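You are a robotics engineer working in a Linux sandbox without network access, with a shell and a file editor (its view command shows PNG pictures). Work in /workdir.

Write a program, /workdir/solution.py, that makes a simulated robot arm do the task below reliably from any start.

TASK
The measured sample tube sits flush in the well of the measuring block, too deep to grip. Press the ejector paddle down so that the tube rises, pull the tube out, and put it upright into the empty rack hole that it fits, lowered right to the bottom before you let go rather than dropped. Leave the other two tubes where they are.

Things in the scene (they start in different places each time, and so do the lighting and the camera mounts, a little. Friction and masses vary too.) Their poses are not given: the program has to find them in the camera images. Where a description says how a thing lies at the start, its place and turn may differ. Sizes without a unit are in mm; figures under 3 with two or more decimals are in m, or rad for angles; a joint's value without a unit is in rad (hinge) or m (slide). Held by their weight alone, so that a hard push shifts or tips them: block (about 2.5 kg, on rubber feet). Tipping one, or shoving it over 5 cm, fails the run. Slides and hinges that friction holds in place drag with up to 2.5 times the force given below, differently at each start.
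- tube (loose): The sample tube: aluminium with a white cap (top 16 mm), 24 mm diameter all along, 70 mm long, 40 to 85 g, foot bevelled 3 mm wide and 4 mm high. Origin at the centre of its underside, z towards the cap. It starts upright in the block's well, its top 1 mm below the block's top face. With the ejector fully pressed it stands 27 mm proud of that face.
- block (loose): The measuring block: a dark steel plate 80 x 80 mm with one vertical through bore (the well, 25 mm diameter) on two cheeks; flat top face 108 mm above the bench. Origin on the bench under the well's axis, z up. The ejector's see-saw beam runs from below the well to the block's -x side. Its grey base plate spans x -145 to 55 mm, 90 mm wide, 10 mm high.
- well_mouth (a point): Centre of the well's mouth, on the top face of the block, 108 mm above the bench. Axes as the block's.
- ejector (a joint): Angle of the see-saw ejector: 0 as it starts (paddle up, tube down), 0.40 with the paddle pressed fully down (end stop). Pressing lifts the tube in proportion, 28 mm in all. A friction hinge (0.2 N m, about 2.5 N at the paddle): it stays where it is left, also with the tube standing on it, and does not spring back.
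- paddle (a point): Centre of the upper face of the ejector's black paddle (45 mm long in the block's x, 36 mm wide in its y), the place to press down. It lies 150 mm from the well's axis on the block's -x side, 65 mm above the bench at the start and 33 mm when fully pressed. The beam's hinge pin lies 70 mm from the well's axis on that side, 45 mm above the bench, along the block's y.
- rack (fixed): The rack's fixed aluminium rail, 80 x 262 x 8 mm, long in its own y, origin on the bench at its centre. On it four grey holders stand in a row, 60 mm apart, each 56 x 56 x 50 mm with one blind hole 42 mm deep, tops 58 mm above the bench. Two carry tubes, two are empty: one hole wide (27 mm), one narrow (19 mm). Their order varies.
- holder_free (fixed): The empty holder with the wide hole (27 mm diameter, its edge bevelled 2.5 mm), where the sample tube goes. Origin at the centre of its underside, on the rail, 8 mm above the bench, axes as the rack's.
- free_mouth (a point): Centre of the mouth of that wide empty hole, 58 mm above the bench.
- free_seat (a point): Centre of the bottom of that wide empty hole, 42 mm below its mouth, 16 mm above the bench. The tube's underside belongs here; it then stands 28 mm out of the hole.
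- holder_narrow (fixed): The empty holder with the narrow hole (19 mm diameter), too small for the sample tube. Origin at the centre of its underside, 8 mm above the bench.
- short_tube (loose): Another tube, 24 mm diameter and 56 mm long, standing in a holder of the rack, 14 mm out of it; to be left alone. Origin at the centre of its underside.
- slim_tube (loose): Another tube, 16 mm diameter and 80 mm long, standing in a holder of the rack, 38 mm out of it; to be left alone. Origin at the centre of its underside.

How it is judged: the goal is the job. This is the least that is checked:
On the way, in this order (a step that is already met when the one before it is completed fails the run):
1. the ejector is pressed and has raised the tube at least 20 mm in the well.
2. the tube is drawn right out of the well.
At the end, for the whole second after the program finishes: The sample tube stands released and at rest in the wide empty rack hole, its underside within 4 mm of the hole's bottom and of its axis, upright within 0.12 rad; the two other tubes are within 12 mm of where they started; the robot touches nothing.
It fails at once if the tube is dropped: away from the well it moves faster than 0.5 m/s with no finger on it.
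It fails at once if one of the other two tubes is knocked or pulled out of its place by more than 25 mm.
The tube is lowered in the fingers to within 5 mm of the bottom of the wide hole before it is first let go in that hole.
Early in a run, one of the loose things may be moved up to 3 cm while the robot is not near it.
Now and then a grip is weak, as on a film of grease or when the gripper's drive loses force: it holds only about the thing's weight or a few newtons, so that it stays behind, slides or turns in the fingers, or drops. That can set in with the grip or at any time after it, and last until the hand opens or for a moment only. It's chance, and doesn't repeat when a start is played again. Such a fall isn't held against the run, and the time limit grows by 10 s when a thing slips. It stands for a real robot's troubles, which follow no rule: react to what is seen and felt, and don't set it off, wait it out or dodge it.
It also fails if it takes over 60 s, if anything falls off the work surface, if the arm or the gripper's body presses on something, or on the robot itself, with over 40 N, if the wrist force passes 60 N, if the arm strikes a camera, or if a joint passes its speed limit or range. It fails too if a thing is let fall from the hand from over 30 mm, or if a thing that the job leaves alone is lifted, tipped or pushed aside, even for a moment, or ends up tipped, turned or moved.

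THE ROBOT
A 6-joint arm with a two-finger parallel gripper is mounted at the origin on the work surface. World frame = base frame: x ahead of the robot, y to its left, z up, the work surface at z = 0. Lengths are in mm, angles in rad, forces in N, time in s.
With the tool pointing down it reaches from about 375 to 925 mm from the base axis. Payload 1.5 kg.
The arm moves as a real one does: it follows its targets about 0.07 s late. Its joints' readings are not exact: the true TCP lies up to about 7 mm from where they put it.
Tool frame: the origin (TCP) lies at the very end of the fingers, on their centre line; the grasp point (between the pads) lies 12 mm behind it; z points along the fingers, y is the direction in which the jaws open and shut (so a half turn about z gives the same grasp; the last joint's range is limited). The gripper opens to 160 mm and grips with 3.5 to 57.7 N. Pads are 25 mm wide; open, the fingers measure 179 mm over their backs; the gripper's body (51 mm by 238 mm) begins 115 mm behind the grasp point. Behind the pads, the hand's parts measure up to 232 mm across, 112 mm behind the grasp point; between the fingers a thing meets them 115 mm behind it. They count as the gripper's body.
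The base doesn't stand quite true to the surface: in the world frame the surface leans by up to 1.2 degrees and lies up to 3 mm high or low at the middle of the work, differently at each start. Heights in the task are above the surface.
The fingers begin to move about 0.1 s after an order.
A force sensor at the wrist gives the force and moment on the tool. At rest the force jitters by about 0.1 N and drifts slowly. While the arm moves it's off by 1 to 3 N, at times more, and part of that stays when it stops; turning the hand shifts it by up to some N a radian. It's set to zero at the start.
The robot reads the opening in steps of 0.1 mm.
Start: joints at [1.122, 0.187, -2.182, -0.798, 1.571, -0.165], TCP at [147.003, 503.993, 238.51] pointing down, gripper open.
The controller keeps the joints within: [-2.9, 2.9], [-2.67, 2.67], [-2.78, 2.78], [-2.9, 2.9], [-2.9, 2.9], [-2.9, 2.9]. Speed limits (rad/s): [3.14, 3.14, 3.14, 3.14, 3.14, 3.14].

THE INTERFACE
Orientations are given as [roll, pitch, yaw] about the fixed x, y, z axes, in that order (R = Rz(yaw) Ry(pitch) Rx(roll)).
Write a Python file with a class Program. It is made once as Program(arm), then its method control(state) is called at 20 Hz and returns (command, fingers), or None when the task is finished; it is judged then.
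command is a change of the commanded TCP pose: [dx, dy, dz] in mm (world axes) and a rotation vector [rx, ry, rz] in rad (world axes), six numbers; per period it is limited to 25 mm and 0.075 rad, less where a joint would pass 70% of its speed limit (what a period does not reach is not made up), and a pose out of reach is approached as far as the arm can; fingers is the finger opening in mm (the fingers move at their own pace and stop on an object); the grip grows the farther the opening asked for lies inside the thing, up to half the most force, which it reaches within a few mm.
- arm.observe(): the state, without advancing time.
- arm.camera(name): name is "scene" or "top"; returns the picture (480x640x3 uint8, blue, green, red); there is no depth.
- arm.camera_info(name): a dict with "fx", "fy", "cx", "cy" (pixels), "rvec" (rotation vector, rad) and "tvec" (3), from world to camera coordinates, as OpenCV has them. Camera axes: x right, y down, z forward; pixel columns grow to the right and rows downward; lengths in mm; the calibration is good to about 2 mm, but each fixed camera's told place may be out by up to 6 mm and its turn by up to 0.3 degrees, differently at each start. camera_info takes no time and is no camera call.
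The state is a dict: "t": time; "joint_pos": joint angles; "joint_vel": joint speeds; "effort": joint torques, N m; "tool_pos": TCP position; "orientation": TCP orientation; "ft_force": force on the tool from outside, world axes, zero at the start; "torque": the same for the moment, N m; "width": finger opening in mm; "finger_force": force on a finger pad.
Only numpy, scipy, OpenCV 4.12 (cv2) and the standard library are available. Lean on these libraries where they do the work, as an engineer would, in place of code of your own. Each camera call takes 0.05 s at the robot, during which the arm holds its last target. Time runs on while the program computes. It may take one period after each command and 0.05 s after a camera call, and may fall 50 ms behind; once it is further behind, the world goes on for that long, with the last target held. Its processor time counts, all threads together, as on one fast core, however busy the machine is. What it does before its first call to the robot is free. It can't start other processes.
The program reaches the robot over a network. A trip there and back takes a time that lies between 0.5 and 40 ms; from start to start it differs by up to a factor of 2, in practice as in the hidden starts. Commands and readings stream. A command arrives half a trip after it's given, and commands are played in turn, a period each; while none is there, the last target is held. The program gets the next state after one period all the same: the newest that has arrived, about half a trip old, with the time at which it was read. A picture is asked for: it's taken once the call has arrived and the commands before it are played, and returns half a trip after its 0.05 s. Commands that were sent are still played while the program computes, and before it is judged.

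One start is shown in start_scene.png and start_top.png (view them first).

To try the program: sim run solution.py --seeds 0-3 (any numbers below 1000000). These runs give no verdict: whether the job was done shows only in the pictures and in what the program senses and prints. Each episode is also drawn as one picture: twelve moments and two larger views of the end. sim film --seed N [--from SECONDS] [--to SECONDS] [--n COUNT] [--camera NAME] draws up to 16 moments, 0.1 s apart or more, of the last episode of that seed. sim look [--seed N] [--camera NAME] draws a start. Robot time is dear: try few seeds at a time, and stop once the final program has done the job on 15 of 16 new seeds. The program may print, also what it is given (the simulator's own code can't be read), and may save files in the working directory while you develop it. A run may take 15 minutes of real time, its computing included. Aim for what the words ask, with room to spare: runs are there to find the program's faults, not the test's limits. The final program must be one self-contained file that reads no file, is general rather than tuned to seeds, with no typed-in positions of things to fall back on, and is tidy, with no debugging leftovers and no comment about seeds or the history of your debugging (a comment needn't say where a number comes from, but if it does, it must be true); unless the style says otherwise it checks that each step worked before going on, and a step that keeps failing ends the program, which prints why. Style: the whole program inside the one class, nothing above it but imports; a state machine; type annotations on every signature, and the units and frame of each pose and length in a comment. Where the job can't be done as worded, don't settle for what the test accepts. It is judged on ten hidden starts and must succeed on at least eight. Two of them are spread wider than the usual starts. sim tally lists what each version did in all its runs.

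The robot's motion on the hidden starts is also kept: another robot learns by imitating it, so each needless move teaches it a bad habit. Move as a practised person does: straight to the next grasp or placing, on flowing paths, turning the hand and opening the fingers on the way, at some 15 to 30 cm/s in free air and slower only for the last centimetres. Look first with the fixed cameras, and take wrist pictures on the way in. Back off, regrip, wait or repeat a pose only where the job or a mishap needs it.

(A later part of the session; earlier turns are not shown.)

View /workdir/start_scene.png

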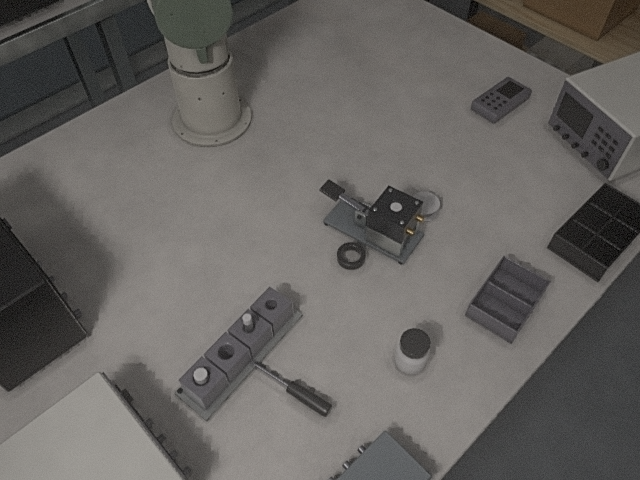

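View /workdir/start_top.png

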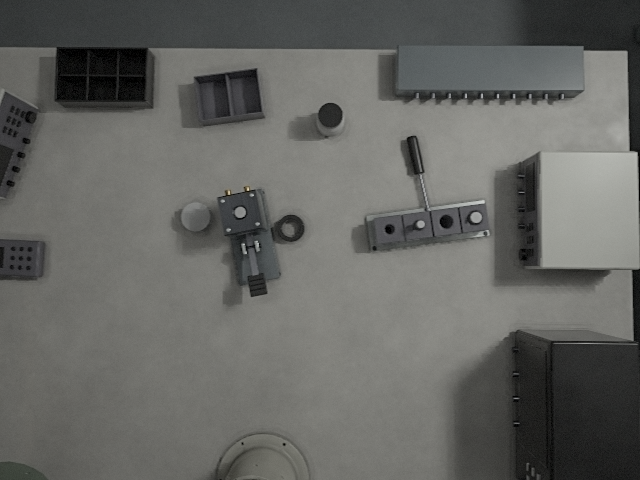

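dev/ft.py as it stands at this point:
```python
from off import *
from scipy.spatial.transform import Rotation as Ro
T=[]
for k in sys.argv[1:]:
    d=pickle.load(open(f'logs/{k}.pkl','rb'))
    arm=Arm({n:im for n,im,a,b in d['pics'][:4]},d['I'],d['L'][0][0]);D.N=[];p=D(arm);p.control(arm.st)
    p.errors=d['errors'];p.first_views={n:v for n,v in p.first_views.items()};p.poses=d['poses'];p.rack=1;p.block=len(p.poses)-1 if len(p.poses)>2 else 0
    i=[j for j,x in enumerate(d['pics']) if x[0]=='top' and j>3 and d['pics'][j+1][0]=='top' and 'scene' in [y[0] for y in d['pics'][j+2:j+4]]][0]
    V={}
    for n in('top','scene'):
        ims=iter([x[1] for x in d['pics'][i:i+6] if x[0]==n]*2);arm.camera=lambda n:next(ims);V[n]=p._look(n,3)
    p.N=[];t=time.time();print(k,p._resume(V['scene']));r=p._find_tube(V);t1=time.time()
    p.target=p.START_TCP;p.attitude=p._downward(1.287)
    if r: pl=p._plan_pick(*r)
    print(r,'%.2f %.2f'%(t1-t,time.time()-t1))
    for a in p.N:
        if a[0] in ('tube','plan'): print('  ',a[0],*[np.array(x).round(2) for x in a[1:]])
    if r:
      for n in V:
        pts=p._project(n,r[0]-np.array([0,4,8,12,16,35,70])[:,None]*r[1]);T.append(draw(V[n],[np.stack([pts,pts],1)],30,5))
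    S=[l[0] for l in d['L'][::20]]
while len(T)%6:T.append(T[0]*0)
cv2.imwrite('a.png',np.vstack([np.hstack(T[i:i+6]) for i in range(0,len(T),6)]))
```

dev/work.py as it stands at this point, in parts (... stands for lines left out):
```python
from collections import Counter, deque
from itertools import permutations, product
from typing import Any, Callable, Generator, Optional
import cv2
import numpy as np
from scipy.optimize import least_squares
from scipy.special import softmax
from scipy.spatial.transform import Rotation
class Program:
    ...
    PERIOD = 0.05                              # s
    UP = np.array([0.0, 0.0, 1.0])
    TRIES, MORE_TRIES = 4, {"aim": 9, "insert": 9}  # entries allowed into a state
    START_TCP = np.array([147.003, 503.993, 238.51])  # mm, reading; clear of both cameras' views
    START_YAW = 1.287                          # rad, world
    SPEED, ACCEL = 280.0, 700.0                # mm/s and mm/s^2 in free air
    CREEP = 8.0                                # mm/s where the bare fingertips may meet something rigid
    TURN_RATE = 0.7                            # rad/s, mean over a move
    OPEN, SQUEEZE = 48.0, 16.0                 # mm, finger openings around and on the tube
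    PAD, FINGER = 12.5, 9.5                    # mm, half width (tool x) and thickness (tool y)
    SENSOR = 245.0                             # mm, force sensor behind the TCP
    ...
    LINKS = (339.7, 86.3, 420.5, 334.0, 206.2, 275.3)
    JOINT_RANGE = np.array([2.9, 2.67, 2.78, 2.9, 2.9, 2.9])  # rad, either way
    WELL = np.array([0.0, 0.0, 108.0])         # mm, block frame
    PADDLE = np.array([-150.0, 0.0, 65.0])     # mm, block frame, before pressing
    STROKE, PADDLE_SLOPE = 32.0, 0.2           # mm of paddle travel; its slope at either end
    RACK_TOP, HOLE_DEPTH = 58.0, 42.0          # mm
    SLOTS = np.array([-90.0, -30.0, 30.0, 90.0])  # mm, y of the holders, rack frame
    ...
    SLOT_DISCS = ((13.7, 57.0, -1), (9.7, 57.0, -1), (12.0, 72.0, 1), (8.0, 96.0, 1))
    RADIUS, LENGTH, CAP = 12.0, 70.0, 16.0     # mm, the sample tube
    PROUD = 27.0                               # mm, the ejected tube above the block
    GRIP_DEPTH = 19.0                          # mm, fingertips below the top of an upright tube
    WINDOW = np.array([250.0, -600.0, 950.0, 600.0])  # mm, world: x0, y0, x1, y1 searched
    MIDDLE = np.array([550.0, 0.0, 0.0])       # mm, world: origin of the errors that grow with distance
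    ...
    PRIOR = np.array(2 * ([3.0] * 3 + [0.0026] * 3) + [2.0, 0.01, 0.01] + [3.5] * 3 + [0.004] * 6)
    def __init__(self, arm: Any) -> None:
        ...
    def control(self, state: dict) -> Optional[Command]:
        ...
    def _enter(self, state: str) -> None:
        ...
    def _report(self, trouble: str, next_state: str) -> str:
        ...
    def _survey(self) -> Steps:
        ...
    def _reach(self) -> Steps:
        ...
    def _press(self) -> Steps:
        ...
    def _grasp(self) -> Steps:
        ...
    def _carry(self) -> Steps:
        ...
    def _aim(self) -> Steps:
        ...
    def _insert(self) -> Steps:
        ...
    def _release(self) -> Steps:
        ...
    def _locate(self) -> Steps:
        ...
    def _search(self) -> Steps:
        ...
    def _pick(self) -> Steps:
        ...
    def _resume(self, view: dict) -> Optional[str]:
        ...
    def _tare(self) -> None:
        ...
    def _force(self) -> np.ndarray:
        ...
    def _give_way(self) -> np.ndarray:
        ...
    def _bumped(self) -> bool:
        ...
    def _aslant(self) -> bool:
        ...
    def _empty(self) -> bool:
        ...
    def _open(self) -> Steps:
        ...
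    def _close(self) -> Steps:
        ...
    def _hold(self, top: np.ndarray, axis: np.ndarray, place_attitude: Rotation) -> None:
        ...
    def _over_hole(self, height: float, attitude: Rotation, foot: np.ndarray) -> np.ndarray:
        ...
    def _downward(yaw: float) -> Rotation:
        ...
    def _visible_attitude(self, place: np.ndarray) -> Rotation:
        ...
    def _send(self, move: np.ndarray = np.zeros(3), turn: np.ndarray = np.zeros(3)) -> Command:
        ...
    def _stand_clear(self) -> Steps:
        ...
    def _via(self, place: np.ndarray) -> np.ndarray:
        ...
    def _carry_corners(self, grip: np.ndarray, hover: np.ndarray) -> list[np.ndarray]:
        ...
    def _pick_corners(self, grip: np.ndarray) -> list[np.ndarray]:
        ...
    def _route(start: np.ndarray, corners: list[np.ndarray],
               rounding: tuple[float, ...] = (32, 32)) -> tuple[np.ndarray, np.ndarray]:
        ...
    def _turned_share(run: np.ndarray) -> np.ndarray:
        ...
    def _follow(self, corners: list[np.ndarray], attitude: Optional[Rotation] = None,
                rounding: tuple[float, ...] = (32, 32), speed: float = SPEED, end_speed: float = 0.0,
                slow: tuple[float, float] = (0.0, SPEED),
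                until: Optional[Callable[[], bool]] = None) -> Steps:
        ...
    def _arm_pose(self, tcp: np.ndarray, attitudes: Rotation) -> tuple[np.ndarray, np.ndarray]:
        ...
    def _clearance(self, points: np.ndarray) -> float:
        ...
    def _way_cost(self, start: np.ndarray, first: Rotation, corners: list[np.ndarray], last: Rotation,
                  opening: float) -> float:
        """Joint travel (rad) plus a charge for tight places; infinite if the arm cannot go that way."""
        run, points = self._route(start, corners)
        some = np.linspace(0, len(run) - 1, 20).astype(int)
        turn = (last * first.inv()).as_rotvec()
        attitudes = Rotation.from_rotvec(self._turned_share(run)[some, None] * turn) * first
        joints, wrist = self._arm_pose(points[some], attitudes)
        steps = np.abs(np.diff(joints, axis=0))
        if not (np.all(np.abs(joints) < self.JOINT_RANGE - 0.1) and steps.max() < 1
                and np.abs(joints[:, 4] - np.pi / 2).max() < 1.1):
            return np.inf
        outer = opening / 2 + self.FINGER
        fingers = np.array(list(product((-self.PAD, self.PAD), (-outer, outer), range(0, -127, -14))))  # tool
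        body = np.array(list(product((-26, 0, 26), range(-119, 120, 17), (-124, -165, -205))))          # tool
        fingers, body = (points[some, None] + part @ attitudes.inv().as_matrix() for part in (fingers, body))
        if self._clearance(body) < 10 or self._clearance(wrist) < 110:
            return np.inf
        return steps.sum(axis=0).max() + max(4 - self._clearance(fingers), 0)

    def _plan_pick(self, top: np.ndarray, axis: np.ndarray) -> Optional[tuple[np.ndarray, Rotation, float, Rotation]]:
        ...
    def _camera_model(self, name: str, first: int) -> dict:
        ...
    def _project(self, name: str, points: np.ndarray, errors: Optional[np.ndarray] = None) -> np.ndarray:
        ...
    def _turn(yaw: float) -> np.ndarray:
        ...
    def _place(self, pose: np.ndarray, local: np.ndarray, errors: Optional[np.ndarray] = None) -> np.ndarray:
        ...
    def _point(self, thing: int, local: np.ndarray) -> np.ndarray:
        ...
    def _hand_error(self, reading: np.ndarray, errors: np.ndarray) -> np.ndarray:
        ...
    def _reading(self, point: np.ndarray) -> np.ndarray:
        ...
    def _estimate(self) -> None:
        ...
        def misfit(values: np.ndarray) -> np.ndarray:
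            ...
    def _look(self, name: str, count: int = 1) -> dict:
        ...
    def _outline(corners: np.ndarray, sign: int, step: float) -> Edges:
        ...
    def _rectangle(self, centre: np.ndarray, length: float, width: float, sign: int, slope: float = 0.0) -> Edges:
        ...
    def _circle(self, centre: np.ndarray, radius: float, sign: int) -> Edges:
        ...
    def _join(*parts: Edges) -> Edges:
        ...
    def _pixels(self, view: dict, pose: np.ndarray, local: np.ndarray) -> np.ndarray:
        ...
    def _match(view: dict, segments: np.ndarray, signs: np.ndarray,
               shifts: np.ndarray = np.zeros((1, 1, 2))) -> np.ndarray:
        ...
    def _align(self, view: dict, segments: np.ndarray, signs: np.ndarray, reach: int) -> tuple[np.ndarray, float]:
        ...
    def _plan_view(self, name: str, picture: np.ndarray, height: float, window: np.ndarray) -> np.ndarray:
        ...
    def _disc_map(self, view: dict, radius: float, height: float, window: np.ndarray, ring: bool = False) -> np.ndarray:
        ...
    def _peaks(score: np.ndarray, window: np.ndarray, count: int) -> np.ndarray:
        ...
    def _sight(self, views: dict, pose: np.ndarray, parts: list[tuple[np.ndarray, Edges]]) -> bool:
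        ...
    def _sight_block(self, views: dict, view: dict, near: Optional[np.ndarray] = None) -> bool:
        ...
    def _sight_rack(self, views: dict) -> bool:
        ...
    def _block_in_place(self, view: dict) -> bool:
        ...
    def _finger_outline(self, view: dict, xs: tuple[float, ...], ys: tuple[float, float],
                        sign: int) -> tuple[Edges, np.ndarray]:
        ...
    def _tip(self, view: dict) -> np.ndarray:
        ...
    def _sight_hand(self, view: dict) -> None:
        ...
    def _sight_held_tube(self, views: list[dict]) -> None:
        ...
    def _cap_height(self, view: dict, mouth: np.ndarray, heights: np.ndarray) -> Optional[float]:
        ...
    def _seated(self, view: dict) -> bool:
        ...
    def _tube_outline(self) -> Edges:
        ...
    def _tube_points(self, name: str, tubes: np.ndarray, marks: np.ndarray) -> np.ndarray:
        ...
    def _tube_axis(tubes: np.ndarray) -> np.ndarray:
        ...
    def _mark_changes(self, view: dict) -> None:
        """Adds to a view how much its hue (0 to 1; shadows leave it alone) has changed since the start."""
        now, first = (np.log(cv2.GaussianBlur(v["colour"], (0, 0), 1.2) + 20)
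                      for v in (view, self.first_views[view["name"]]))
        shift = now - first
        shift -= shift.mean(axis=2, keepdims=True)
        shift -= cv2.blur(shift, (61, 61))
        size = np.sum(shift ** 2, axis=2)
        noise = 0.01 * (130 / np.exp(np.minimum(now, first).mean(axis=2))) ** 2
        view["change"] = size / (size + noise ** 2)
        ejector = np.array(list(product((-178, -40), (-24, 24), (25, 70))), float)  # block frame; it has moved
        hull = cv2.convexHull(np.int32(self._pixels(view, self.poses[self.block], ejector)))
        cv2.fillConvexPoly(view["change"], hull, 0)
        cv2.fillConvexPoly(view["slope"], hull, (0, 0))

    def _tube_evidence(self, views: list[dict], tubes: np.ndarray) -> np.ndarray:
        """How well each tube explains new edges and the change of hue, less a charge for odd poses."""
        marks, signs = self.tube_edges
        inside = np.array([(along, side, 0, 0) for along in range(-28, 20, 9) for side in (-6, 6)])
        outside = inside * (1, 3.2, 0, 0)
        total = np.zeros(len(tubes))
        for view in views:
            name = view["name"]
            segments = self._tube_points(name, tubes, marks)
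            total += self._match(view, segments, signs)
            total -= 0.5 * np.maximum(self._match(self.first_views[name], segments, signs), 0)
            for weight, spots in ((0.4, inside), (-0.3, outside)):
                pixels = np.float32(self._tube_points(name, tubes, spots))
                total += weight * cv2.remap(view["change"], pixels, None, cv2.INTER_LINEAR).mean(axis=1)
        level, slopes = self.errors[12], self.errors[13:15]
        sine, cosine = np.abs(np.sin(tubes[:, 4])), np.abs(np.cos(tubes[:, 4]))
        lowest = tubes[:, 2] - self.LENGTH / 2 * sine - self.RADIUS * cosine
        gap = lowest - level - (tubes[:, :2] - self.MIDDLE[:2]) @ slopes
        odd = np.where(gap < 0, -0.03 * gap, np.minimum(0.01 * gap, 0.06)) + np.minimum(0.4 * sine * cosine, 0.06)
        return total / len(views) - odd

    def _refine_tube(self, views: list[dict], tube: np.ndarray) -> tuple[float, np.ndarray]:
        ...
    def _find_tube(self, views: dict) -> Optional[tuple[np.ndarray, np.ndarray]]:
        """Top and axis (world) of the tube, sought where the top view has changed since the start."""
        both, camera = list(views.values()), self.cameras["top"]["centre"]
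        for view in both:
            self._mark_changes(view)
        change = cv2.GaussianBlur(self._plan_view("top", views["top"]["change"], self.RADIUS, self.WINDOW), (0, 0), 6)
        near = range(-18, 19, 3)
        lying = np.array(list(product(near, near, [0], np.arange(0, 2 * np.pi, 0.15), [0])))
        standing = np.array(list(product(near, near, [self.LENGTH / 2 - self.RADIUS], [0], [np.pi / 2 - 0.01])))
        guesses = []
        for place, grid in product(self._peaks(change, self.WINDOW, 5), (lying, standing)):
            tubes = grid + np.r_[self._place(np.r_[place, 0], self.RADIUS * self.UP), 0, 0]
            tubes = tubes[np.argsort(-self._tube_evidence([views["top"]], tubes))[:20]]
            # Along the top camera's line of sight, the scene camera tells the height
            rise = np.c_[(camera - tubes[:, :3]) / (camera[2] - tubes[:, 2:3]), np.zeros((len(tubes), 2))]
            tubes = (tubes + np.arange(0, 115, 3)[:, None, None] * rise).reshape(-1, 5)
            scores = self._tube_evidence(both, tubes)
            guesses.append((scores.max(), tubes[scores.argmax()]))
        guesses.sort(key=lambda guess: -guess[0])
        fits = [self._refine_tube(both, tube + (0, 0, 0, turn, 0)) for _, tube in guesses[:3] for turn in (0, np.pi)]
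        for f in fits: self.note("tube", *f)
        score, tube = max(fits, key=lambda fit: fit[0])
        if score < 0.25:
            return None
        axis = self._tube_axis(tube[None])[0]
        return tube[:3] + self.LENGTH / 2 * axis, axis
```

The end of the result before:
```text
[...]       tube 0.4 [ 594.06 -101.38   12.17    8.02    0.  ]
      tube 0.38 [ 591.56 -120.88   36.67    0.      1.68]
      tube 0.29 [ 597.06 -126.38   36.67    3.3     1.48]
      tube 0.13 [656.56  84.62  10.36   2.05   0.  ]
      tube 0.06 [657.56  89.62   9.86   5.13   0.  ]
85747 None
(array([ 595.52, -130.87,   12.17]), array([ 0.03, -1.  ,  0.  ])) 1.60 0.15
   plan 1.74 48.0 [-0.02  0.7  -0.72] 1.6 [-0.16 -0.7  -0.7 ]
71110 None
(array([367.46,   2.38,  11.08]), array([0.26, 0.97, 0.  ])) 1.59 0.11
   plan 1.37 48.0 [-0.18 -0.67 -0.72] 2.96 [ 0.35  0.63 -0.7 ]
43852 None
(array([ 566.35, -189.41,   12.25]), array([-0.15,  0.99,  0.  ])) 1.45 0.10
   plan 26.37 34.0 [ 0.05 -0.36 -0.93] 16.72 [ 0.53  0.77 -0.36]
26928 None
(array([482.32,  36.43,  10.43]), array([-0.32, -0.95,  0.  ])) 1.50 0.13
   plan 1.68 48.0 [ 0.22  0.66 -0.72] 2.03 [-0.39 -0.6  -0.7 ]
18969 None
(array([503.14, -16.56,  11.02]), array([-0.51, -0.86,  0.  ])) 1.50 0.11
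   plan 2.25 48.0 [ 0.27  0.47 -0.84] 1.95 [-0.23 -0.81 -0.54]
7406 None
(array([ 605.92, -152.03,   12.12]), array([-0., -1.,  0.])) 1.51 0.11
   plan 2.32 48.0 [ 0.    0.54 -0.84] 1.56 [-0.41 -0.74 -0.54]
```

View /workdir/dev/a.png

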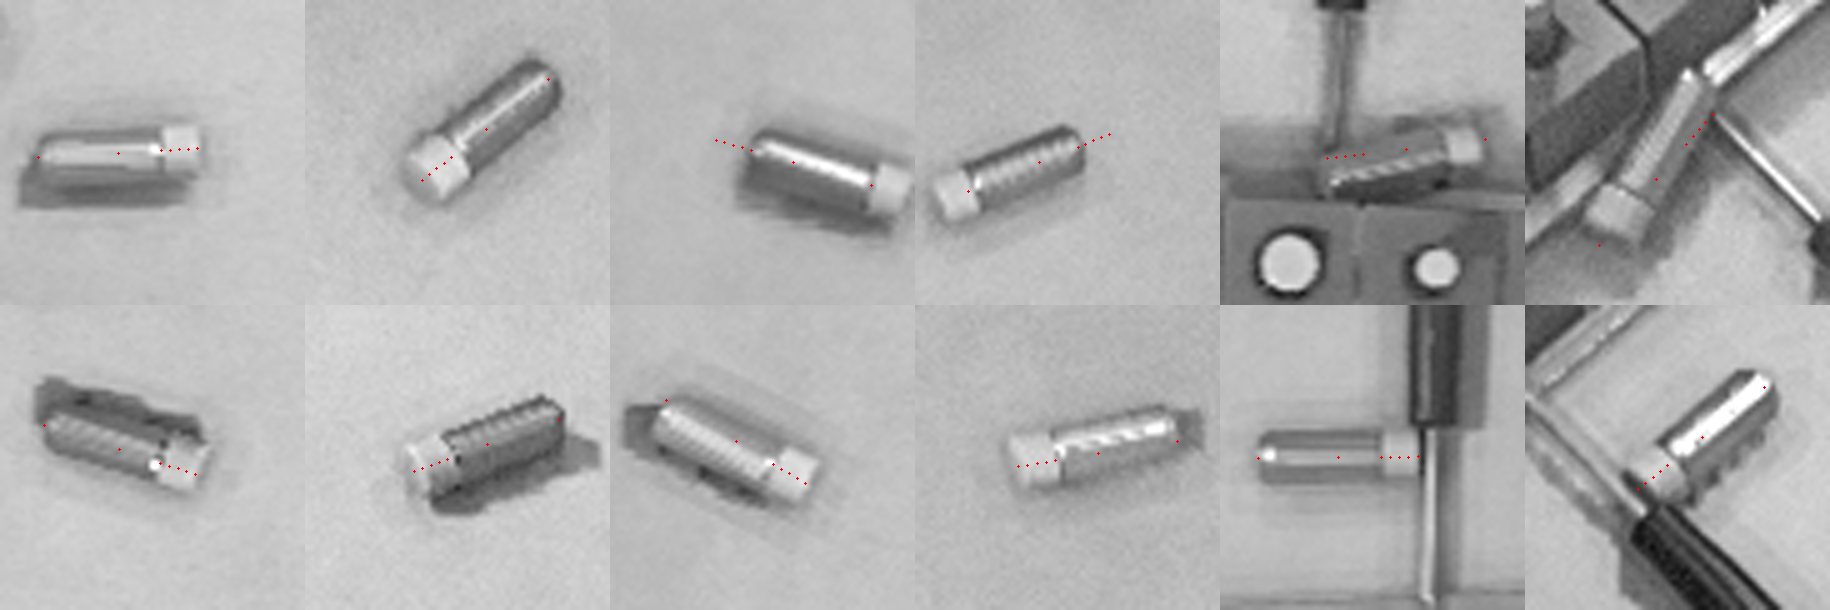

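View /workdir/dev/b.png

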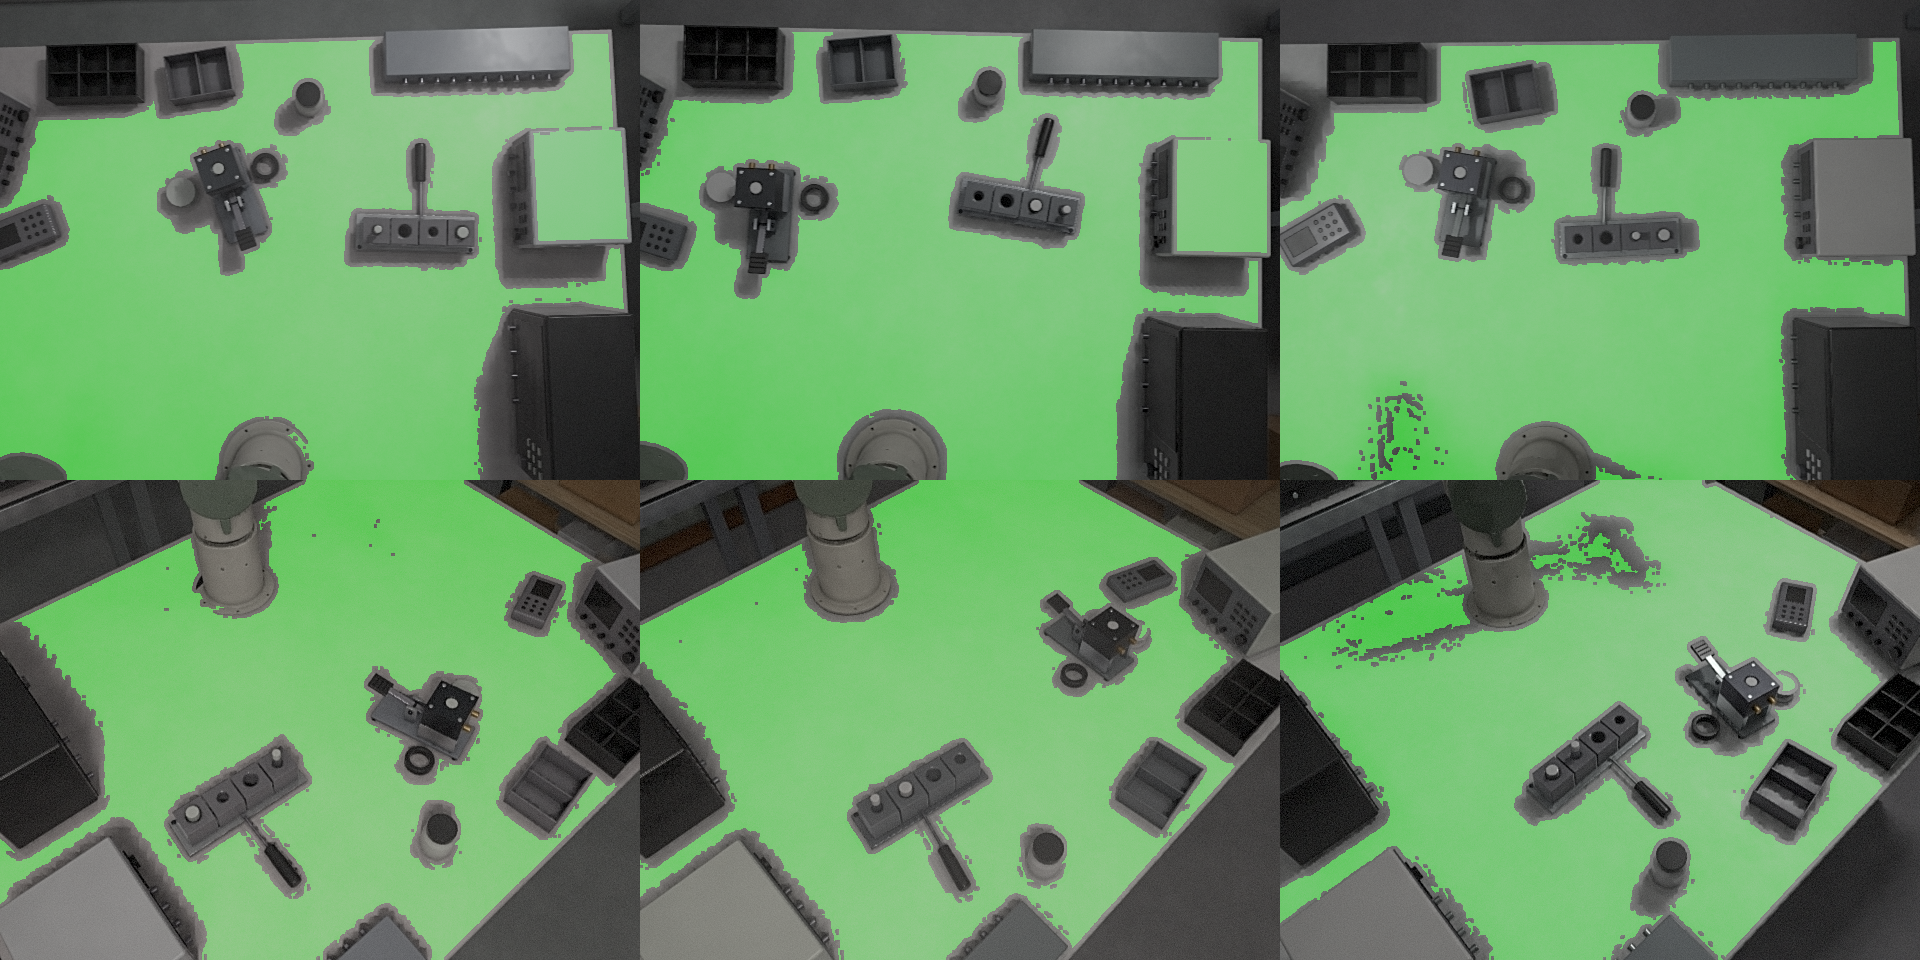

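```bash
cd /workdir/dev; python3 - <<'E'
s=open('work.py').read()
s=s.replace('''"""Adds to a view how much its hue (0 to 1; shadows leave it alone) has changed since the start."""''','''"""Adds to a view, from 0 to 1, the change since the start in shade and in hue, which ignores shadows."""''')
s=s.replace('''        shift -= shift.mean(axis=2, keepdims=True)
        shift -= cv2.blur(shift, (61, 61))
        size = np.sum(shift ** 2, axis=2)
''','''        shift -= cv2.blur(shift, (61, 61))
        size = shift.var(axis=2) * 3
''')
s=s.replace('''        view["change"] = size / (size + noise ** 2)
''','''        view["hue"] = size / (size + noise ** 2)
        size = np.sum(cv2.GaussianBlur(view["slope"] - self.first_views[view["name"]]["slope"], (0, 0), 0.7) ** 2, axis=2)
        size = cv2.blur(size, (5, 5))
        view["shade"] = size / (size + 2.0 ** 2)
''').replace('view["change"]','view["hue"]').replace('["top"]["change"]','["top"]["hue"]')
s=s.replace("        total = np.zeros(len(tubes))","        cap_end = np.array([(33, side, 0, 0) for side in (-9, 0, 9)])\n        beyond_foot = cap_end * (-1.45, 1, 0, 0)\n        total = np.zeros(len(tubes))")
s=s.replace('for weight, spots in ((0.4, inside), (-0.3, outside)):','for weight, change, spots in ((0.4, "hue", inside), (-0.3, "hue", outside),\n                                          (0.15, "shade", cap_end), (-0.05, "shade", beyond_foot)):').replace('cv2.remap(view["hue"], pixels','cv2.remap(view[change], pixels')
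s=s.replace('''        fits = [self._refine_tube(both, tube + (0, 0, 0, turn, 0)) for _, tube in guesses[:3] for turn in (0, np.pi)]
''','''        starts = [tube for _, tube in guesses[:2]]
        # The cap is faint against the bench, so try it on the other end of the body as well
        starts += [tube + np.r_[-back * self._tube_axis(tube[None])[0], np.pi, 0] for tube in starts for back in (0, self.CAP)]
        fits = [self._refine_tube(both, tube) for tube in starts]
''')
s=s.replace('''        return steps.sum(axis=0).max() + max(4 - self._clearance(fingers), 0)''','''        # Unknown things stand around the work, so the wrist should lean in over it
        ends = [self.poses[self.rack][1], self.poses[self.block][1]]
        astray = max(np.abs(wrist[-1, :, 1] - np.mean(ends)).max() - np.ptp(ends) / 2, 0)
        return steps.sum(axis=0).max() + max(4 - self._clearance(fingers), 0) + astray / 30''')
open('work.py','w').write(s)
E
python3 ft.py 85747 71110 43852 26928 18969 7406 59257| cut -c1-70; awk '$1>7 && $1<13' logs/85747.txt | awk 'NR%2'; python3 -c "
import pickle
d=pickle.load(open('logs/85747.pkl','rb'));print([(a[1],a[3:]) for a in d['N'] if a[2] in('cap','enter')])"
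```

View /workdir/dev/a.png

```text
85747 None
(array([ 595.02, -129.87,   12.17]), array([ 0.03, -1.  ,  0.  ])) 1.6
   tube 0.63 [594.06 -94.88  12.17   4.74   0.  ]
   tube 0.42 [ 592.06 -120.88   36.67    0.      1.68]
   tube 0.52 [ 594.06 -101.38   12.17    8.02    0.  ]
   tube 0.46 [593.16 -84.94  12.17   7.88   0.  ]
   tube 0.37 [ 599.56 -126.88   35.67    3.36    1.54]
   tube 0.18 [ 600.4  -127.38   28.67    3.52    1.54]
   plan 1.74 48.0 [-0.02  0.7  -0.72] 1.6 [-0.16 -0.7  -0.7 ]
71110 None
(array([344.01, -79.85,  11.08]), array([-0.3 , -0.95,  0.  ])) 1.59 0
   tube 0.63 [354.43 -46.44  11.08   4.41   0.  ]
   tube 0.33 [358.93 -53.44  35.08   0.38   1.5 ]
   tube 0.4 [355.93 -50.94  11.08   7.35   0.  ]
   tube 0.51 [358.1  -32.97  11.08   7.61   0.  ]
   tube 0.33 [358.93 -53.44  35.08   3.4    1.64]
   tube 0.08 [360.27 -55.94  27.58   3.3    1.6 ]
43852 None
(array([ 566.41, -189.4 ,   12.25]), array([-0.15,  0.99,  0.  ])) 1.5
   tube 0.44 [ 573.56 -222.02   12.25    4.68    0.  ]
   tube 0.4 [ 571.56 -237.52   35.75    0.36    1.54]
   tube 0.47 [ 571.56 -224.02   12.25    8.      0.  ]
   tube 0.34 [ 569.16 -213.08   12.25    8.      0.  ]
   tube 0.4 [ 571.56 -237.52   35.75    3.5     1.6 ]
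   tube 0.21 [ 572.9  -238.52   28.75    2.8     1.58]
   plan 26.23 34.0 [ 0.05 -0.36 -0.93] 17.27 [-0.78 -0.51 -0.36]
26928 None
(array([482.99,  36.71,   9.93]), array([-0.3 , -0.95,  0.  ])) 1.59 0
   tube 0.54 [493.41  70.12   9.93   4.41   0.  ]
   tube 0.29 [494.41  68.62  33.43   0.26   1.54]
   tube 0.36 [488.91  63.12   9.93   7.63   0.  ]
   tube 0.44 [497.09  82.08   9.93   7.55   0.  ]
   tube 0.29 [494.41  69.12  32.93   3.     1.58]
   tube 0.1 [491.25  71.12  26.43   3.02   1.56]
   plan 1.7 48.0 [ 0.21  0.67 -0.72] 2.02 [-0.38 -0.61 -0.7 ]
18969 None
(array([502.54, -16.2 ,  11.02]), array([-0.52, -0.85,  0.  ])) 1.62 0
   tube 0.53 [520.91  13.59  11.02   4.16   0.  ]
   tube 0.35 [679.88 236.75  82.2    4.64   0.  ]
   tube 0.45 [520.91   9.59  11.02   7.36   0.  ]
   tube 0.34 [528.75  32.54  11.02   7.52   0.  ]
   tube 0.36 [680.38 243.75  83.2    7.84   0.  ]
   tube 0.29 [681.25 252.9   84.7    7.86   0.  ]
   plan 2.25 48.0 [ 0.28  0.46 -0.84] 1.97 [-0.25 -0.8  -0.54]
7406 None
(array([ 605.92, -152.03,   12.12]), array([-0., -1.,  0.])) 1.57 0.09
   tube 0.58 [ 606.   -117.03   12.12    4.71    0.  ]
   tube 0.26 [ 622.12 -121.13   50.62    0.26    1.56]
   tube 0.4 [ 605.5  -108.53   12.12    7.91    0.  ]
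   tube 0.42 [605.5  -99.07  12.12   7.91   0.  ]
   tube 0.26 [ 622.12 -121.13   50.62    2.94    1.58]
   tube 0.29 [ 617.96 -123.63   38.62    2.92    1.8 ]
   plan 7.84 48.0 [ 0.    0.36 -0.93] 18.65 [ 0.13  0.92 -0.36]
59257 None
(array([230.05, 206.84,   7.36]), array([-0.85, -0.52,  0.  ])) 1.61 0
   tube 0.58 [259.92 225.09   7.36   3.69   0.  ]
   tube 0.19 [631.3  220.64 109.6    1.61   0.  ]
   tube 0.51 [256.92 226.59   7.36   6.79   0.  ]
   tube 0.31 [270.05 231.23   7.36   6.83   0.  ]
   tube 0.05 [629.8  231.14 115.1    4.87   0.  ]
   tube 0.01 [632.73 214.78 110.1    4.91   0.  ]
7.02 grasp 639.9 80.4 113.2 | -0.8 0.3 0.8 | -0.4 -0.8 -0.4 | -0.02 -0.00 0.01 | 48.0 0.0
7.12 grasp 639.9 80.4 113.2 | -0.6 0.3 -0.7 | -0.3 0.1 -0.2 | -0.01 -0.00 0.00 | 48.0 0.0
7.22 grasp 639.9 80.4 113.2 | 0.1 0.2 0.1 | 0.5 -0.1 0.9 | -0.01 -0.04 0.01 | 43.6 0.0
7.32 grasp 639.9 80.4 113.2 | -0.1 0.2 -0.2 | 0.2 0.4 0.5 | 0.01 -0.02 0.00 | 26.0 0.1
7.42 carry 639.9 80.4 114.4 | -0.1 0.3 -1.3 | 0.2 0.7 0.4 | 0.06 -0.14 0.00 | 22.7 28.8
7.52 carry 639.9 80.4 119.9 | -0.2 0.4 -6.1 | 1.4 1.1 -1.5 | 0.14 -0.45 0.00 | 22.7 28.8
7.62 carry 639.9 80.4 131.8 | -1.1 0.6 -14.4 | 1.5 1.0 -2.0 | 0.26 -0.49 0.00 | 23.3 3.0
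7.72 carry 639.9 80.4 150.4 | -1.1 0.4 -21.9 | 1.9 1.0 -2.4 | 0.19 -0.40 0.00 | 23.0 2.5
7.82 carry 639.9 80.4 163.3 | -1.4 -0.2 -17.2 | -1.1 0.0 -0.5 | -0.06 0.04 0.00 | 17.3 0.0
7.92 locate 639.9 80.4 165.9 | 1.9 0.1 -0.3 | -0.2 -0.4 2.4 | 0.01 -0.03 -0.00 | 16.2 0.0
8.02 locate 639.9 80.4 165.9 | 2.4 -0.1 4.9 | 0.7 0.3 2.5 | -0.02 -0.04 -0.00 | 16.0 0.0
8.12 locate 639.9 80.4 165.9 | -0.7 -0.1 0.1 | 0.1 0.1 -0.7 | -0.03 0.01 -0.01 | 28.6 0.0
8.22 locate 639.9 80.4 167.0 | -0.8 0.1 -2.1 | -0.0 0.0 0.3 | -0.01 -0.02 0.01 | 38.5 0.0
8.32 locate 639.9 80.4 171.7 | -1.0 0.1 -6.8 | 0.6 0.5 0.6 | -0.01 -0.05 0.00 | 39.9 0.0
8.42 locate 639.9 80.4 180.3 | -2.4 0.0 -13.0 | -0.3 0.3 -1.3 | -0.01 0.01 0.01 | 40.0 0.0
8.52 locate 639.9 80.4 187.3 | -1.0 -0.0 -10.0 | -0.3 0.2 -0.9 | -0.02 -0.01 0.01 | 40.0 0.0
8.62 locate 639.9 80.4 189.8 | 1.2 0.0 -1.6 | -1.1 0.1 1.1 | -0.01 -0.01 -0.00 | 40.0 0.0
8.72 grasp 639.9 80.4 189.8 | 1.3 0.0 2.3 | -0.1 -0.1 1.3 | -0.01 -0.02 0.00 | 40.0 0.0
8.87 grasp 639.9 80.4 186.9 | 0.3 0.0 3.8 | 0.6 -0.2 0.6 | -0.01 -0.00 0.00 | 40.0 0.0
8.97 grasp 639.9 80.4 178.3 | 0.9 0.0 10.7 | 0.4 -0.3 0.9 | -0.01 0.00 -0.00 | 46.6 0.0
9.07 grasp 639.9 80.4 163.2 | 1.4 0.1 18.5 | 0.9 -0.1 1.0 | -0.01 -0.01 0.00 | 47.8 0.0
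9.17 grasp 639.9 80.4 147.0 | 0.9 0.0 19.9 | -0.7 -0.6 0.4 | -0.02 -0.01 0.00 | 48.0 0.0
9.27 grasp 639.9 80.4 134.9 | -0.7 0.0 13.4 | 0.2 -0.5 -1.4 | -0.01 -0.01 0.00 | 48.0 0.0
9.37 grasp 639.9 80.4 125.6 | -1.8 -0.2 7.8 | -0.1 -0.2 -0.6 | -0.01 0.01 0.00 | 48.0 0.0
9.47 grasp 639.9 80.4 117.4 | -0.7 -0.1 7.7 | -0.2 0.5 0.1 | -0.01 -0.01 0.01 | 48.0 0.0
9.57 grasp 639.9 80.4 112.4 | 0.4 -0.2 5.9 | 0.0 -0.3 -0.9 | -0.01 -0.03 -0.00 | 48.0 0.0
9.67 grasp 639.9 80.4 111.2 | -0.5 -0.1 0.9 | -0.7 0.2 -0.6 | -0.01 0.00 0.01 | 48.0 0.0
9.77 grasp 639.9 80.4 111.2 | -0.4 -0.1 -0.6 | -0.6 -0.3 -0.6 | -0.01 -0.01 -0.00 | 48.0 0.0
9.87 grasp 639.9 80.4 111.2 | 0.4 -0.1 0.1 | -0.0 0.2 0.5 | -0.01 -0.02 0.01 | 43.6 0.0
9.97 grasp 639.9 80.4 111.2 | 0.1 -0.1 -0.1 | -0.1 -0.2 -0.1 | -0.02 -0.01 -0.00 | 26.0 0.1
10.07 carry 639.9 80.4 112.4 | 0.2 -0.1 -1.2 | -0.1 0.3 -0.1 | -0.02 -0.04 -0.00 | 22.9 28.8
10.17 carry 639.9 80.4 117.9 | -0.0 -0.1 -6.1 | 1.5 0.2 -1.8 | 0.03 -0.38 0.00 | 22.9 28.8
10.27 carry 639.9 80.4 129.9 | -0.9 0.4 -14.4 | 2.0 1.6 -1.3 | 0.23 -0.47 0.00 | 23.4 2.1
10.37 carry 639.9 80.4 148.5 | -1.0 0.3 -22.0 | 2.8 0.1 -1.3 | 0.21 -0.44 -0.01 | 23.2 1.5
10.47 carry 639.9 80.4 166.4 | -1.5 -0.2 -22.3 | -1.2 -0.2 -0.1 | -0.02 0.01 0.00 | 17.7 0.0
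10.57 carry 639.9 80.4 174.0 | 0.6 0.0 -7.8 | -1.1 -2.1 0.9 | 0.00 0.01 0.01 | 16.2 0.0
10.67 locate 639.9 80.4 174.0 | 2.7 -0.1 4.7 | -0.3 -0.2 2.9 | -0.03 -0.01 0.00 | 16.0 0.0
10.77 locate 639.9 80.4 174.0 | 0.3 -0.1 1.9 | -0.4 -0.3 0.7 | -0.02 0.03 0.01 | 20.4 0.0
10.87 locate 639.9 80.4 174.3 | -0.9 -0.1 -1.1 | -0.2 -0.1 0.6 | -0.01 -0.00 0.01 | 35.9 0.0
10.97 locate 639.9 80.4 176.5 | -0.9 -0.2 -3.7 | -0.5 0.0 0.3 | -0.04 -0.00 0.01 | 39.5 0.0
11.07 locate 639.9 80.4 182.1 | -1.7 -0.1 -8.8 | -0.2 0.1 -1.1 | -0.02 0.00 0.00 | 40.0 0.0
11.17 locate 639.9 80.4 187.7 | -1.6 -0.1 -9.0 | -0.1 0.4 -0.1 | -0.02 -0.00 0.01 | 40.0 0.0
11.27 locate 639.9 80.4 189.9 | 0.5 -0.1 -2.4 | -0.4 0.0 0.6 | -0.04 -0.02 0.01 | 40.0 0.0
11.37 grasp 639.9 80.4 189.8 | 1.2 -0.1 1.8 | 0.3 0.2 1.1 | -0.01 -0.02 0.01 | 40.0 0.0
11.53 grasp 639.9 80.4 186.9 | 0.2 -0.1 3.8 | -0.2 -0.5 0.4 | -0.01 0.00 0.00 | 40.0 0.0
11.62 grasp 639.9 80.4 178.3 | 1.1 -0.1 11.0 | 0.1 0.0 1.5 | -0.02 -0.00 -0.01 | 46.6 0.0
11.72 grasp 639.9 80.4 163.2 | 1.5 -0.1 18.8 | 0.4 -0.3 2.1 | -0.01 0.00 0.00 | 47.8 0.0
11.82 grasp 639.9 80.4 147.0 | 0.9 -0.1 20.0 | 0.7 1.0 1.5 | -0.02 -0.01 -0.00 | 48.0 0.0
11.93 grasp 639.9 80.4 134.9 | -0.6 -0.2 13.5 | 1.2 0.1 -0.2 | -0.01 -0.01 0.00 | 48.0 0.0
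12.03 grasp 639.9 80.4 125.6 | -1.7 -0.2 8.0 | 0.3 0.2 -1.0 | -0.01 -0.00 0.00 | 48.0 0.0
12.12 grasp 639.9 80.4 117.4 | -0.6 -0.2 7.8 | -0.7 0.4 -0.4 | -0.02 -0.01 0.00 | 48.0 0.0
12.22 grasp 639.9 80.4 112.4 | 0.4 -0.2 6.0 | -0.3 0.2 0.9 | -0.02 -0.02 0.00 | 48.0 0.0
12.32 grasp 639.9 80.4 111.2 | -0.5 -0.2 0.8 | -0.6 0.1 -1.2 | -0.01 -0.01 -0.00 | 48.0 0.0
12.43 grasp 639.9 80.4 111.2 | -0.4 -0.2 -0.6 | -0.3 0.0 -1.0 | -0.01 0.00 -0.00 | 48.0 0.0
12.53 grasp 639.9 80.4 111.2 | 0.4 -0.1 0.2 | 0.0 0.2 0.8 | -0.01 -0.03 -0.00 | 43.6 0.0
12.62 grasp 639.9 80.4 111.2 | 0.2 -0.1 -0.0 | -0.1 -0.2 -0.0 | -0.01 -0.01 0.00 | 26.0 0.1
12.72 carry 639.9 80.4 112.4 | 0.2 -0.1 -1.2 | 0.0 0.1 -0.1 | -0.01 -0.04 0.00 | 22.9 28.8
12.82 carry 639.9 80.4 117.9 | 0.0 -0.1 -6.0 | 1.8 0.1 -1.2 | 0.02 -0.38 -0.01 | 22.9 28.8
12.93 carry 639.9 80.4 129.9 | -0.2 -0.1 -13.9 | 3.3 0.1 -2.6 | 0.08 -1.24 -0.01 | 22.9 28.8
[(0.0, ('survey',)), (0.2167, ('reach',)), (3.4667, ('press',)), (5.1667, ('grasp',)), (7.3667, ('carry',)), (7.9167, ('locate',)), (8.7667, (np.float64(39.0), np.float64(-0.009213997913636895))), (8.7667, (np.float64(25.0), np.float64(0.7063061037362358))), (8.7667, ('grasp',)), (10.0167, ('carry',)), (10.6167, ('locate',)), (11.425, (np.float64(41.0), np.float64(-0.034441427888031444))), (11.425, (np.float64(25.0), np.float64(0.70276686327048))), (11.425, ('grasp',)), (12.675, ('carry',)), (14.175, ('locate',)), (14.475, (np.float64(28.0), np.float64(-0.035545950326161584))), (14.475, (np.float64(26.0), np.float64(0.18563264568384943))), (14.475, ('search',)), (18.7, (np.float64(27.0), np.float64(-0.036848626600285914))), (18.7, (np.float64(27.0), np.float64(0.15534466079427123))), (18.7, ('pick',)), (18.7, ('done',))]
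```

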